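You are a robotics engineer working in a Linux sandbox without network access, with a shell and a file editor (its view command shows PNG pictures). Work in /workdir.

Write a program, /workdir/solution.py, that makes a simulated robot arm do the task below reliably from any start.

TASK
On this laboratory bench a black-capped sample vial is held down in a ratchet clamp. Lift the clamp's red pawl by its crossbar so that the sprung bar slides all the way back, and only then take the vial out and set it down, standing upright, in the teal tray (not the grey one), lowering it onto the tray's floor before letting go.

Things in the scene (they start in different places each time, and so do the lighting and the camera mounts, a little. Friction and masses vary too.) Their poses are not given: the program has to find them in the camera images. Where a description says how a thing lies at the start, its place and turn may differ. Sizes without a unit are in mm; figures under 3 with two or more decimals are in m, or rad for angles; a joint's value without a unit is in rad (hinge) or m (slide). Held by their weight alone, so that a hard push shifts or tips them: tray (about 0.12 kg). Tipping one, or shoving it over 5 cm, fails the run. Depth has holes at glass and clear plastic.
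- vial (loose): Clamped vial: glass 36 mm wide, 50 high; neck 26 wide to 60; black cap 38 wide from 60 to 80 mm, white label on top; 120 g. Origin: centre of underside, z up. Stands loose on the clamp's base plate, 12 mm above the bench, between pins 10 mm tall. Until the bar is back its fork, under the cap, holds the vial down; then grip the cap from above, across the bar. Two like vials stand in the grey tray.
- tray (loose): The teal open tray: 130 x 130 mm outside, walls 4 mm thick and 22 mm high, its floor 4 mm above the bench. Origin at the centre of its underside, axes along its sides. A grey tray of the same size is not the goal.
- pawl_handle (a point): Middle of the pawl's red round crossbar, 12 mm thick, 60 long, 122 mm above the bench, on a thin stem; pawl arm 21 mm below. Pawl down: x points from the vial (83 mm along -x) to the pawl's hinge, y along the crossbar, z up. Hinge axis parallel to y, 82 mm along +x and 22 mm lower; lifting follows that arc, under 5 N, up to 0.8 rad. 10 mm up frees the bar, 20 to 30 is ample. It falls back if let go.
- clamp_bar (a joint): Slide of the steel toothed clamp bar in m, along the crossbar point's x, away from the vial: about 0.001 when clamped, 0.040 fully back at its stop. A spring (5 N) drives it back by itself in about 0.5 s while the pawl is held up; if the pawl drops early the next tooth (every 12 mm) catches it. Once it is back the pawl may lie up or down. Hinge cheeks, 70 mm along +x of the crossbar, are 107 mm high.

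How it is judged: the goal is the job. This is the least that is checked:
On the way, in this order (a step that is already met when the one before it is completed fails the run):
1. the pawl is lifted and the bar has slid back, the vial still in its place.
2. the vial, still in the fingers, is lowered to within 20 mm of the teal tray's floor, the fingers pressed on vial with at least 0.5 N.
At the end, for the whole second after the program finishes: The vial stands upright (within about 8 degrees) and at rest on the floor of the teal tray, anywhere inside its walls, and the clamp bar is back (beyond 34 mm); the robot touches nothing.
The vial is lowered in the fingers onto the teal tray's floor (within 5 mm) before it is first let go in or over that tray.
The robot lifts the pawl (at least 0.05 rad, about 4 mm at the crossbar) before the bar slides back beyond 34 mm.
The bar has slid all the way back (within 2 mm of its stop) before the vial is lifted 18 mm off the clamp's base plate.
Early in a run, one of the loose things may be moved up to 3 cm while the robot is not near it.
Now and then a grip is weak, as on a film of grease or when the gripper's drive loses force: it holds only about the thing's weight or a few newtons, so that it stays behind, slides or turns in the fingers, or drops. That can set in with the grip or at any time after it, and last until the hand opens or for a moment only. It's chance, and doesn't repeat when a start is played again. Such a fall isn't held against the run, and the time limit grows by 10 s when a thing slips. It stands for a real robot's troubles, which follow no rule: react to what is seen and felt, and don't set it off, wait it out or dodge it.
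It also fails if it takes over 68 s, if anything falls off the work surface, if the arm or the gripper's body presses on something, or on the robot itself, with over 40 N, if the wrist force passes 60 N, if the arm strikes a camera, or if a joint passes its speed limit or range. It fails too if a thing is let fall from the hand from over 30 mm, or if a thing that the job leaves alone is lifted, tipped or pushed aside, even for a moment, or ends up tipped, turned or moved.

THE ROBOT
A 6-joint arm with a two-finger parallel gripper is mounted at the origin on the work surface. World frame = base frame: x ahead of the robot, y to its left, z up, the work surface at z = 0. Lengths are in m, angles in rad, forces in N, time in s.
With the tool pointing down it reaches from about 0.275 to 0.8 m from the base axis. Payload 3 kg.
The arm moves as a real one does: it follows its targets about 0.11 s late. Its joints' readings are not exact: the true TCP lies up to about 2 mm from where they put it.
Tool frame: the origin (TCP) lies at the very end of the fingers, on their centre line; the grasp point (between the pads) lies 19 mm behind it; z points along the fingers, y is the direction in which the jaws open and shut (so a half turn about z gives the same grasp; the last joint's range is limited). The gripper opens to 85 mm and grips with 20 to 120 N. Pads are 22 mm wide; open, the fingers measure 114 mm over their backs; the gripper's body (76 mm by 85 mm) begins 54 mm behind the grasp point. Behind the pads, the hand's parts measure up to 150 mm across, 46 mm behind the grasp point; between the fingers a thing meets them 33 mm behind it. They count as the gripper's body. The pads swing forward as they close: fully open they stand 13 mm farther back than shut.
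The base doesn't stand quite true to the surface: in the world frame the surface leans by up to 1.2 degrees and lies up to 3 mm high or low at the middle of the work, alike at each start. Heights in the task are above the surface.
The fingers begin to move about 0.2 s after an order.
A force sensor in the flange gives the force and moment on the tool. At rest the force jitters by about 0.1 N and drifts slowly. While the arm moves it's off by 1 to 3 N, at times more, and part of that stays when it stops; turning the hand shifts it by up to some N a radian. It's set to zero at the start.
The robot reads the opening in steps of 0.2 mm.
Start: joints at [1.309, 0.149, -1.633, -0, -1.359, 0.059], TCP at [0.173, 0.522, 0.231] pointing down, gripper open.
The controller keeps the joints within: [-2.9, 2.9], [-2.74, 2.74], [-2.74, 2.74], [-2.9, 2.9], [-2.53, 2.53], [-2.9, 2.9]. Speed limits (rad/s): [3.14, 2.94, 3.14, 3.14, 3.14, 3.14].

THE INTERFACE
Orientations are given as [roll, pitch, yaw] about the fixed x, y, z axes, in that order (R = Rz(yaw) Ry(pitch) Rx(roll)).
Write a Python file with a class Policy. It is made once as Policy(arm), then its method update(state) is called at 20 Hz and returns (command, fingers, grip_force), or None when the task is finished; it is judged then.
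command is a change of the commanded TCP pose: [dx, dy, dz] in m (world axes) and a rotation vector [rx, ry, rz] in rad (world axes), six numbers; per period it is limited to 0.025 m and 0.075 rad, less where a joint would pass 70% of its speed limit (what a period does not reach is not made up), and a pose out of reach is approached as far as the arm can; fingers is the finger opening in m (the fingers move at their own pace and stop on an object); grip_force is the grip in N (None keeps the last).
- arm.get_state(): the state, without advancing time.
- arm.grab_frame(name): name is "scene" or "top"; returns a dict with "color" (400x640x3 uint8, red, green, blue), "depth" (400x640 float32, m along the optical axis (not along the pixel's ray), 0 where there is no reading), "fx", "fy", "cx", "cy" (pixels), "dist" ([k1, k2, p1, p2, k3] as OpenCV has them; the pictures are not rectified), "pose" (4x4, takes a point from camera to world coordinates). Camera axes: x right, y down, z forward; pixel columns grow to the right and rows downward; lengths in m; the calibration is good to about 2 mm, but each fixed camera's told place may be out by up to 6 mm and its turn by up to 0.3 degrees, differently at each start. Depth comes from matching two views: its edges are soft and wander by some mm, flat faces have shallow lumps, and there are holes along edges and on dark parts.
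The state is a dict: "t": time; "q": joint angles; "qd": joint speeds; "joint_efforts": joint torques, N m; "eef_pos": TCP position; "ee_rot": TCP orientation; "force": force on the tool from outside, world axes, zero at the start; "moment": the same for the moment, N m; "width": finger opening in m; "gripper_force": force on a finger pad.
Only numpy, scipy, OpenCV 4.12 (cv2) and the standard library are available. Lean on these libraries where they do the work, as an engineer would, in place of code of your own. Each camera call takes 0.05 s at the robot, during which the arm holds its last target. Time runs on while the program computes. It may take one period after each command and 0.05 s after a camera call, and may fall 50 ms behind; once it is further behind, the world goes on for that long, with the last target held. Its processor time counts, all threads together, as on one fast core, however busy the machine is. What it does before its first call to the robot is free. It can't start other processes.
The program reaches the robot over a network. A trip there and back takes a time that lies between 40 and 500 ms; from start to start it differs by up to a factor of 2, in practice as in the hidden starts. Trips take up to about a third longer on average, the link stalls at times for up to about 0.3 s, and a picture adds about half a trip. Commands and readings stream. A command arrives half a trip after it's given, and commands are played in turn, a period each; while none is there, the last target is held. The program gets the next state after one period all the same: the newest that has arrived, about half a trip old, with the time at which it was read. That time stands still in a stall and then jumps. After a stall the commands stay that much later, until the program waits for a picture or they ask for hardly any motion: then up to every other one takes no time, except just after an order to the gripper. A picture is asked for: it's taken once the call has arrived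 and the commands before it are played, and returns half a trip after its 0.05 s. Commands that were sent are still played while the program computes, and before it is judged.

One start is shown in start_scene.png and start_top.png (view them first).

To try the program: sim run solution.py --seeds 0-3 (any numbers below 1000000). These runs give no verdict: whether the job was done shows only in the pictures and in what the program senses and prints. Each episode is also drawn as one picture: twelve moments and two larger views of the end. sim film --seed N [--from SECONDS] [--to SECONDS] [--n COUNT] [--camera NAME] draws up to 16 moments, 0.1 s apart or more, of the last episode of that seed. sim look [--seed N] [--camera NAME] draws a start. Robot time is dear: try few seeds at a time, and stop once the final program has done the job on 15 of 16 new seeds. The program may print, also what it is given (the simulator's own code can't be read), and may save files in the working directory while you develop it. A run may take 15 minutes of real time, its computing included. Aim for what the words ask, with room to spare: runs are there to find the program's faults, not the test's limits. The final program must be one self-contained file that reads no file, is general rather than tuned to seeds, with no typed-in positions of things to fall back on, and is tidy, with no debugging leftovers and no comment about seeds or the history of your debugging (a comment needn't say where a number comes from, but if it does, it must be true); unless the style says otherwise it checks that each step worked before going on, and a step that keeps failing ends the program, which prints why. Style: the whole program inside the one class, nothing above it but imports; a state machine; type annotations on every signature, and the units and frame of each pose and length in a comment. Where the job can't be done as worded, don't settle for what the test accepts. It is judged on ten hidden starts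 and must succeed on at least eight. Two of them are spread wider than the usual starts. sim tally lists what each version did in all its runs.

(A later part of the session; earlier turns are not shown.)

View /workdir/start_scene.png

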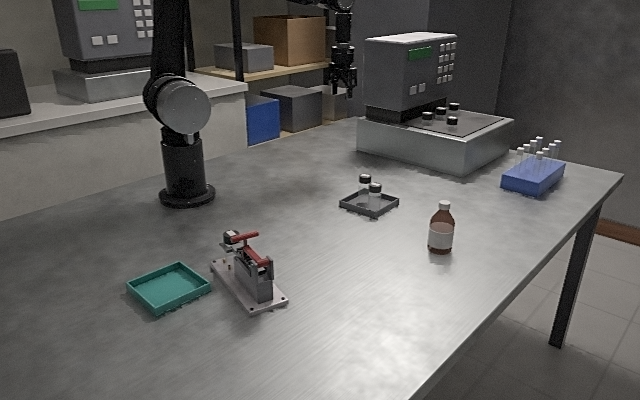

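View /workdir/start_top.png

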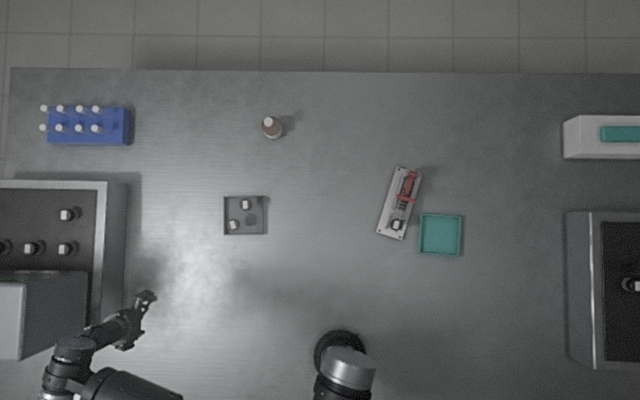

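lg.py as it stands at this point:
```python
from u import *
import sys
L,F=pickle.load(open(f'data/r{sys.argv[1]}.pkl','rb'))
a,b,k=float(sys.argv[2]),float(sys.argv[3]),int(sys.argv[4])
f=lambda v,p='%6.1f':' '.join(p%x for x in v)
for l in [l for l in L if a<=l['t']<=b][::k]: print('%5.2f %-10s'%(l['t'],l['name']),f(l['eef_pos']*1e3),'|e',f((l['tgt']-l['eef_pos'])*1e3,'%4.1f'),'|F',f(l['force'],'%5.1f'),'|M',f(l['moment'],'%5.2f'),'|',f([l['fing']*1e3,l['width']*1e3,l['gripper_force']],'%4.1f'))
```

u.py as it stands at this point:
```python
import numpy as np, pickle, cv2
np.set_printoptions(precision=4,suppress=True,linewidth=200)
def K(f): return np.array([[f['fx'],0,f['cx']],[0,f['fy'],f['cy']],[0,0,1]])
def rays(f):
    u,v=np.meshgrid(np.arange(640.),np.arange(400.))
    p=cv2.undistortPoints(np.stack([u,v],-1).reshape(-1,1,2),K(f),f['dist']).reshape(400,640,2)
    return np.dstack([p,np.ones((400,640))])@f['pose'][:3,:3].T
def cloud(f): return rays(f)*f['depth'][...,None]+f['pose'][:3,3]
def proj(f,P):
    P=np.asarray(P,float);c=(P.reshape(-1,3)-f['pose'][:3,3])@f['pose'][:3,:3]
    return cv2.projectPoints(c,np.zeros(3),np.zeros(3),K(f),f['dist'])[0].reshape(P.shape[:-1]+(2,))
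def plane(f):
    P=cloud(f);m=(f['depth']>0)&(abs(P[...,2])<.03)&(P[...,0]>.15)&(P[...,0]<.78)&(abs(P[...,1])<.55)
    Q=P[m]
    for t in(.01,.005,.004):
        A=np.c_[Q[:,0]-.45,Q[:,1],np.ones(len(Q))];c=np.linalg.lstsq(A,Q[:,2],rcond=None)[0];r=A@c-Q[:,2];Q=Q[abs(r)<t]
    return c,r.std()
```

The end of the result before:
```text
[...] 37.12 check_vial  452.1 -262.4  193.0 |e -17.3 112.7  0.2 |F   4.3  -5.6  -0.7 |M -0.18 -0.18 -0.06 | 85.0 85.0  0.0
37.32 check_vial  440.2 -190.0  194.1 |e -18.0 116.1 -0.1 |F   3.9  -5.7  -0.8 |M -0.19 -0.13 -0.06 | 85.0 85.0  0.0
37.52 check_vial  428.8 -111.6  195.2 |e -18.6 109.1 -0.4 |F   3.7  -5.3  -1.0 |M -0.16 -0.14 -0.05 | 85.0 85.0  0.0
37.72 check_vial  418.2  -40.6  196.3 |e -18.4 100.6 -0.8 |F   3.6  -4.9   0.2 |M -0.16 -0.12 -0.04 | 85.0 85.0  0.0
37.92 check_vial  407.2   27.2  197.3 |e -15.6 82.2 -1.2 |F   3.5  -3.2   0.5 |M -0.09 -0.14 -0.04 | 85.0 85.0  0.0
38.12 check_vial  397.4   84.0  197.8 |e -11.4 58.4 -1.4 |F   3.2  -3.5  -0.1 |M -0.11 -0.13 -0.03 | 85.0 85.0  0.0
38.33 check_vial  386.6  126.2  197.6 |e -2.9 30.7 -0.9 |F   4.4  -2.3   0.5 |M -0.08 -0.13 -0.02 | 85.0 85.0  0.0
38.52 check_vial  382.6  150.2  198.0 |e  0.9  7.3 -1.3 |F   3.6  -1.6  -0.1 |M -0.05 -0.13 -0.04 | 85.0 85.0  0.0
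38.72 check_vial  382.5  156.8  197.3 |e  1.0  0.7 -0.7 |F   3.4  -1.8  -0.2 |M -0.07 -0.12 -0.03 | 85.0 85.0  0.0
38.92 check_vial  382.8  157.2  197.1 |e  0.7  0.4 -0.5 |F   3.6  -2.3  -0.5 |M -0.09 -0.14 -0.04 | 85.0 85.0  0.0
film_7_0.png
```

View /workdir/pics/film_7_0.png

```bash
cd /workdir; python lg.py 65776 26.7 27.6 1; python lg.py 65776 7.5 8.1 1;python lg.py 65776 23.8 24.4 1; cat > fr.py <<'E'
from u import *
import sys
L,F=pickle.load(open(f'data/r{sys.argv[1]}.pkl','rb'))
p=np.array([float(sys.argv[2]),float(sys.argv[3]),.05]);seen=set();r=[]
for t,n,f in F:
    if n!='top' or t in seen: continue
    seen.add(t);u,v=proj(f,p).astype(int);s=np.s_[v-55:v+55,u-100:u+100]
    z=cv2.applyColorMap(np.clip((cloud(f)[...,2]+.01)/.15*255,0,255).astype('u1'),cv2.COLORMAP_TURBO);z[f['depth']==0]=0
    r.append(np.hstack([cv2.resize(f['color'][s][...,::-1],None,fx=4,fy=4,interpolation=cv2.INTER_CUBIC),cv2.resize(z[s],None,fx=4,fy=4,interpolation=0)]))
cv2.imwrite('a.png',np.vstack(r[1:][:3]))
E
python fr.py 65776 .53 -.25; sim film --seed 0 --from 26.2 --to 27.7 --n 6
```

View /workdir/a.png

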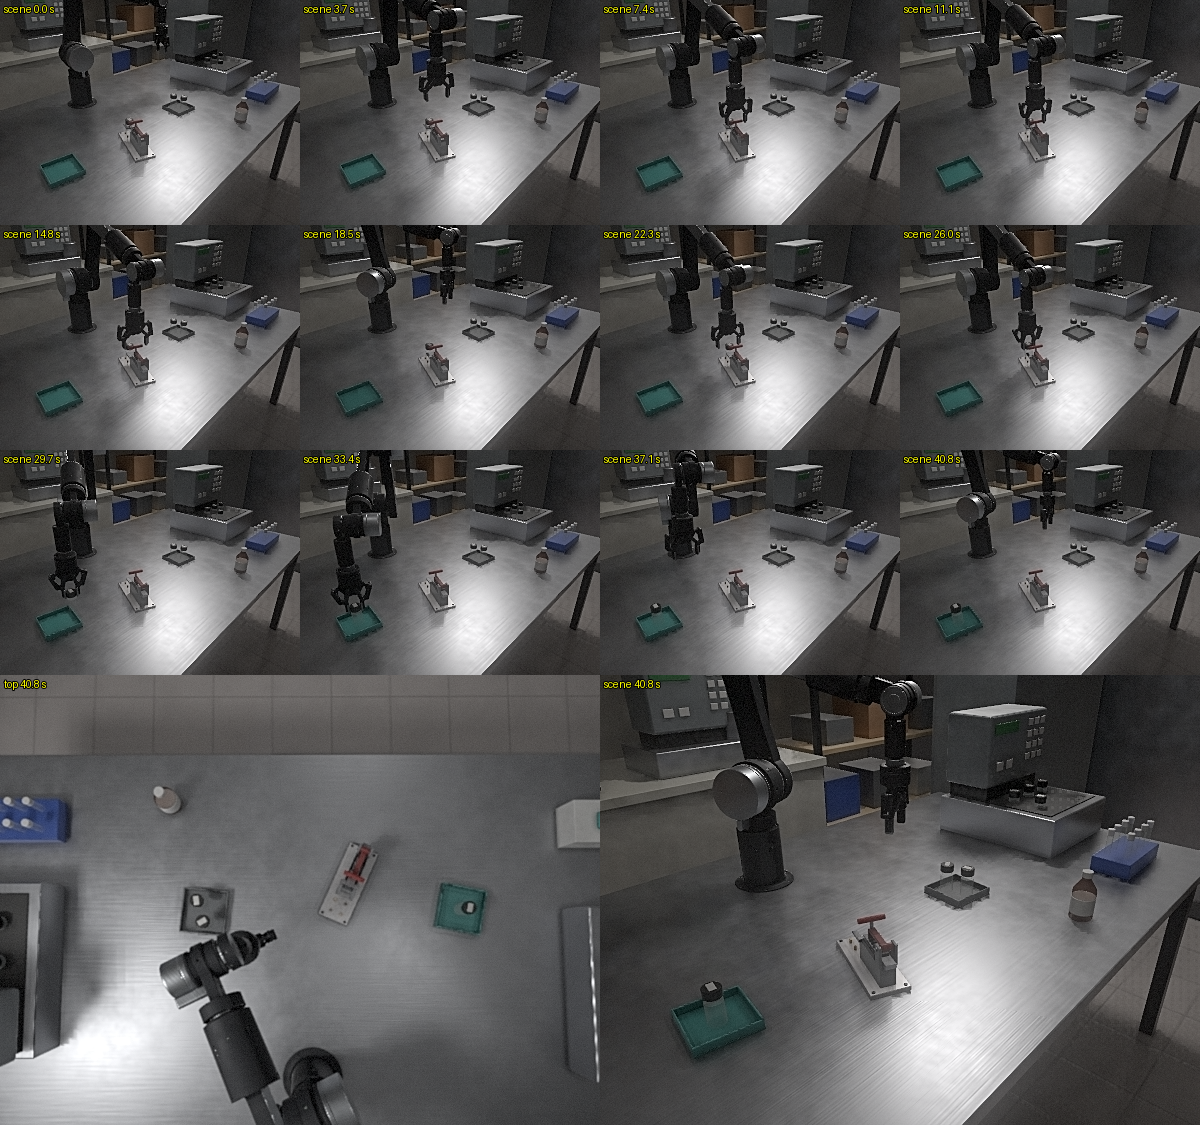

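```text
26.72 carry_vial  488.3  -85.2   90.4 |e -1.4 -17.8 -1.8 |F   3.5  -6.2  -2.2 |M -0.21 -0.13 -0.06 | 23.0 37.2 25.3
26.77 carry_vial  488.4  -87.5   90.8 |e -1.5 -18.6 -2.2 |F   3.9  -6.5  -2.0 |M -0.21 -0.14 -0.06 | 23.0 37.2 25.3
26.82 carry_vial  488.5  -90.2   91.2 |e -1.6 -19.2 -2.7 |F   3.3  -6.6  -1.3 |M -0.22 -0.14 -0.06 | 23.0 37.2 25.3
26.87 carry_vial  488.6  -93.0   91.7 |e -1.7 -19.8 -3.2 |F   2.5  -6.0  -2.1 |M -0.21 -0.12 -0.06 | 23.0 37.2 25.3
26.92 carry_vial  488.6  -96.0   92.0 |e -1.8 -20.5 -3.5 |F   3.7  -6.0  -2.0 |M -0.22 -0.14 -0.07 | 23.0 37.2 25.3
26.92 carry_vial  488.6  -96.0   92.0 |e -1.9 -24.3 -3.5 |F   3.7  -6.0  -2.0 |M -0.22 -0.14 -0.07 | 23.0 37.2 25.3
26.92 carry_vial  488.6  -96.0   92.0 |e -2.0 -28.3 -3.6 |F   3.7  -6.0  -2.0 |M -0.22 -0.14 -0.07 | 23.0 37.2 25.3
26.92 carry_vial  488.6  -96.0   92.0 |e -2.0 -32.4 -3.6 |F   3.7  -6.0  -2.0 |M -0.22 -0.14 -0.07 | 23.0 37.2 25.3
26.92 carry_vial  488.6  -96.0   92.0 |e -2.1 -36.7 -3.6 |F   3.7  -6.0  -2.0 |M -0.22 -0.14 -0.07 | 23.0 37.2 25.3
27.17 carry_vial  486.4 -108.6   89.3 |e -0.0 -28.6 -1.0 |F   1.2  -4.8  -1.4 |M  0.04  0.41 -0.05 | 23.0 37.2 25.3
27.22 carry_vial  486.2 -109.0   89.1 |e  0.0 -32.8 -0.8 |F   1.1  -4.5  -1.5 |M  0.05  0.41 -0.05 | 23.0 37.2 25.3
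27.26 carry_vial  486.2 -109.3   89.0 |e -0.0 -37.3 -0.8 |F   1.7  -4.0  -1.9 |M  0.08  0.41 -0.04 | 23.0 37.2 25.3
27.32 carry_vial  486.3 -110.8   89.0 |e -0.2 -40.7 -0.8 |F   0.4  -4.0  -2.2 |M  0.12  0.65 -0.05 | 23.0 37.2 25.3
27.36 carry_vial  486.3 -112.9   89.0 |e -0.3 -43.6 -0.8 |F  -1.0  -5.1  -1.7 |M  0.04  0.85 -0.05 | 23.0 37.2 25.3
27.41 carry_vial  486.3 -116.2   88.9 |e -0.4 -45.5 -0.8 |F  -0.8  -5.2  -1.1 |M -0.10  0.83 -0.04 | 23.0 37.2 25.2
27.47 carry_vial  486.5 -120.7   88.9 |e -0.7 -46.3 -0.9 |F   1.2  -6.0  -1.4 |M -0.28  0.20 -0.04 | 23.0 37.2 25.3
27.52 carry_vial  486.9 -124.9   89.1 |e -1.2 -47.5 -1.1 |F   4.0  -5.4  -1.2 |M -0.20 -0.12 -0.06 | 23.0 37.2 25.3
27.57 carry_vial  487.3 -129.9   89.3 |e -1.6 -48.0 -1.3 |F   3.3  -5.4  -1.3 |M -0.21 -0.12 -0.06 | 23.0 37.2 25.3
 7.51 grip_pawl   566.3 -111.7  104.4 |e  0.1 -0.0 -0.3 |F   4.1  -6.1  -0.7 |M -0.22 -0.16 -0.06 | 59.2 65.7  0.0
 7.56 grip_pawl   566.3 -111.7  104.4 |e  0.1 -0.0 -0.3 |F   4.4  -6.3  -0.5 |M -0.21 -0.15 -0.07 | 58.4 64.9  0.0
 7.61 grip_pawl   566.3 -111.7  104.4 |e  0.1 -0.0 -0.3 |F   4.3  -6.1  -0.6 |M -0.22 -0.15 -0.08 | 57.6 64.0  0.0
 7.67 grip_pawl   566.2 -111.8  104.4 |e  0.1  0.0 -0.4 |F   1.0  -9.1   3.0 |M -0.92  0.47 -0.07 | 56.8 62.9  2.2
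 7.72 grip_pawl   566.2 -112.1  104.4 |e  0.1  0.3 -0.4 |F  -1.6 -10.0   4.6 |M -1.12  1.00 -0.14 | 45.0 62.1  3.2
 7.76 grip_pawl   566.1 -112.3  104.5 |e  0.1  0.4 -0.4 |F  -1.6  -9.3   3.5 |M -1.00  1.00 -0.15 | 45.0 61.8  3.1
 7.82 grip_pawl   566.0 -112.7  104.5 |e  0.2  0.6 -0.5 |F  -7.4 -12.8   8.2 |M -1.76  2.08 -0.24 | 45.0 60.6  5.9
 7.85 grip_pawl   566.0 -112.8  104.5 |e  0.2  0.7 -0.5 |F  -8.2 -13.6   8.8 |M -1.84  2.24 -0.24 | 45.0 60.3  6.2
 7.91 grip_pawl   565.9 -113.0  104.6 |e  0.1  0.6 -0.6 |F -11.3 -12.3  13.3 |M -1.57  2.83 -0.29 | 45.0 59.5 17.7
 7.96 grip_pawl   565.9 -113.0  104.6 |e  0.1  0.5 -0.6 |F -11.5 -12.1  13.2 |M -1.49  2.83 -0.26 | 45.0 59.5 18.9
 8.00 grip_pawl   565.9 -113.0  104.6 |e -0.0  0.3 -0.6 |F -11.4 -12.0  13.3 |M -1.54  2.84 -0.27 | 45.0 59.5 18.9
 8.06 grip_pawl   565.9 -113.0  104.6 |e -0.1  0.2 -0.6 |F -11.3 -12.2  13.1 |M -1.57  2.84 -0.28 | 45.0 59.5 18.9
23.81 grip_vial   486.4  -82.8   65.1 |e  0.1  0.3 -0.4 |F   3.5  -6.9  -0.4 |M -0.24 -0.13 -0.06 | 38.0 44.5  0.0
23.87 grip_vial   486.4  -82.8   65.1 |e  0.1  0.3 -0.4 |F   3.4  -6.6  -0.3 |M -0.23 -0.14 -0.07 | 37.2 43.7  0.0
23.92 grip_vial   486.4  -82.8   65.1 |e  0.1  0.3 -0.4 |F   3.7  -6.6  -0.4 |M -0.19 -0.14 -0.06 | 36.4 42.8  0.1
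23.98 grip_vial   486.5  -82.8   65.1 |e  0.1  0.3 -0.4 |F   4.4  -5.0   0.4 |M  0.04 -0.23 -0.07 | 35.6 41.7  0.6
24.02 grip_vial   486.5  -82.8   65.1 |e  0.1  0.3 -0.4 |F   4.8  -4.5   0.8 |M  0.11 -0.30 -0.08 | 34.8 40.9  0.8
24.06 grip_vial   486.4  -82.8   65.1 |e  0.1  0.3 -0.4 |F   4.4  -5.9   0.0 |M -0.04 -0.23 -0.07 | 23.0 40.5  0.5
24.06 grip_vial   486.4  -82.8   65.1 |e  0.1  0.3 -0.4 |F   4.4  -5.9   0.0 |M -0.04 -0.23 -0.07 | 23.0 40.5  0.5
24.06 grip_vial   486.4  -82.8   65.1 |e  0.1  0.3 -0.4 |F   4.4  -5.9   0.0 |M -0.04 -0.23 -0.07 | 23.0 40.5  0.5
24.06 grip_vial   486.4  -82.8   65.1 |e  0.1  0.3 -0.4 |F   4.4  -5.9   0.0 |M -0.04 -0.23 -0.07 | 23.0 40.5  0.5
24.06 grip_vial   486.4  -82.8   65.1 |e  0.1  0.3 -0.4 |F   4.4  -5.9   0.0 |M -0.04 -0.23 -0.07 | 23.0 40.5  0.5
24.32 grip_vial   486.6  -82.7   65.2 |e  0.0  0.4 -0.5 |F   6.4  -2.2   8.8 |M  0.82 -0.59 -0.10 | 23.0 37.2 24.4
24.37 grip_vial   486.6  -82.7   65.2 |e  0.0  0.4 -0.5 |F   6.4  -1.9   8.7 |M  0.81 -0.59 -0.10 | 23.0 37.2 24.4
picture: /workdir/pics/part_0_0.png
```

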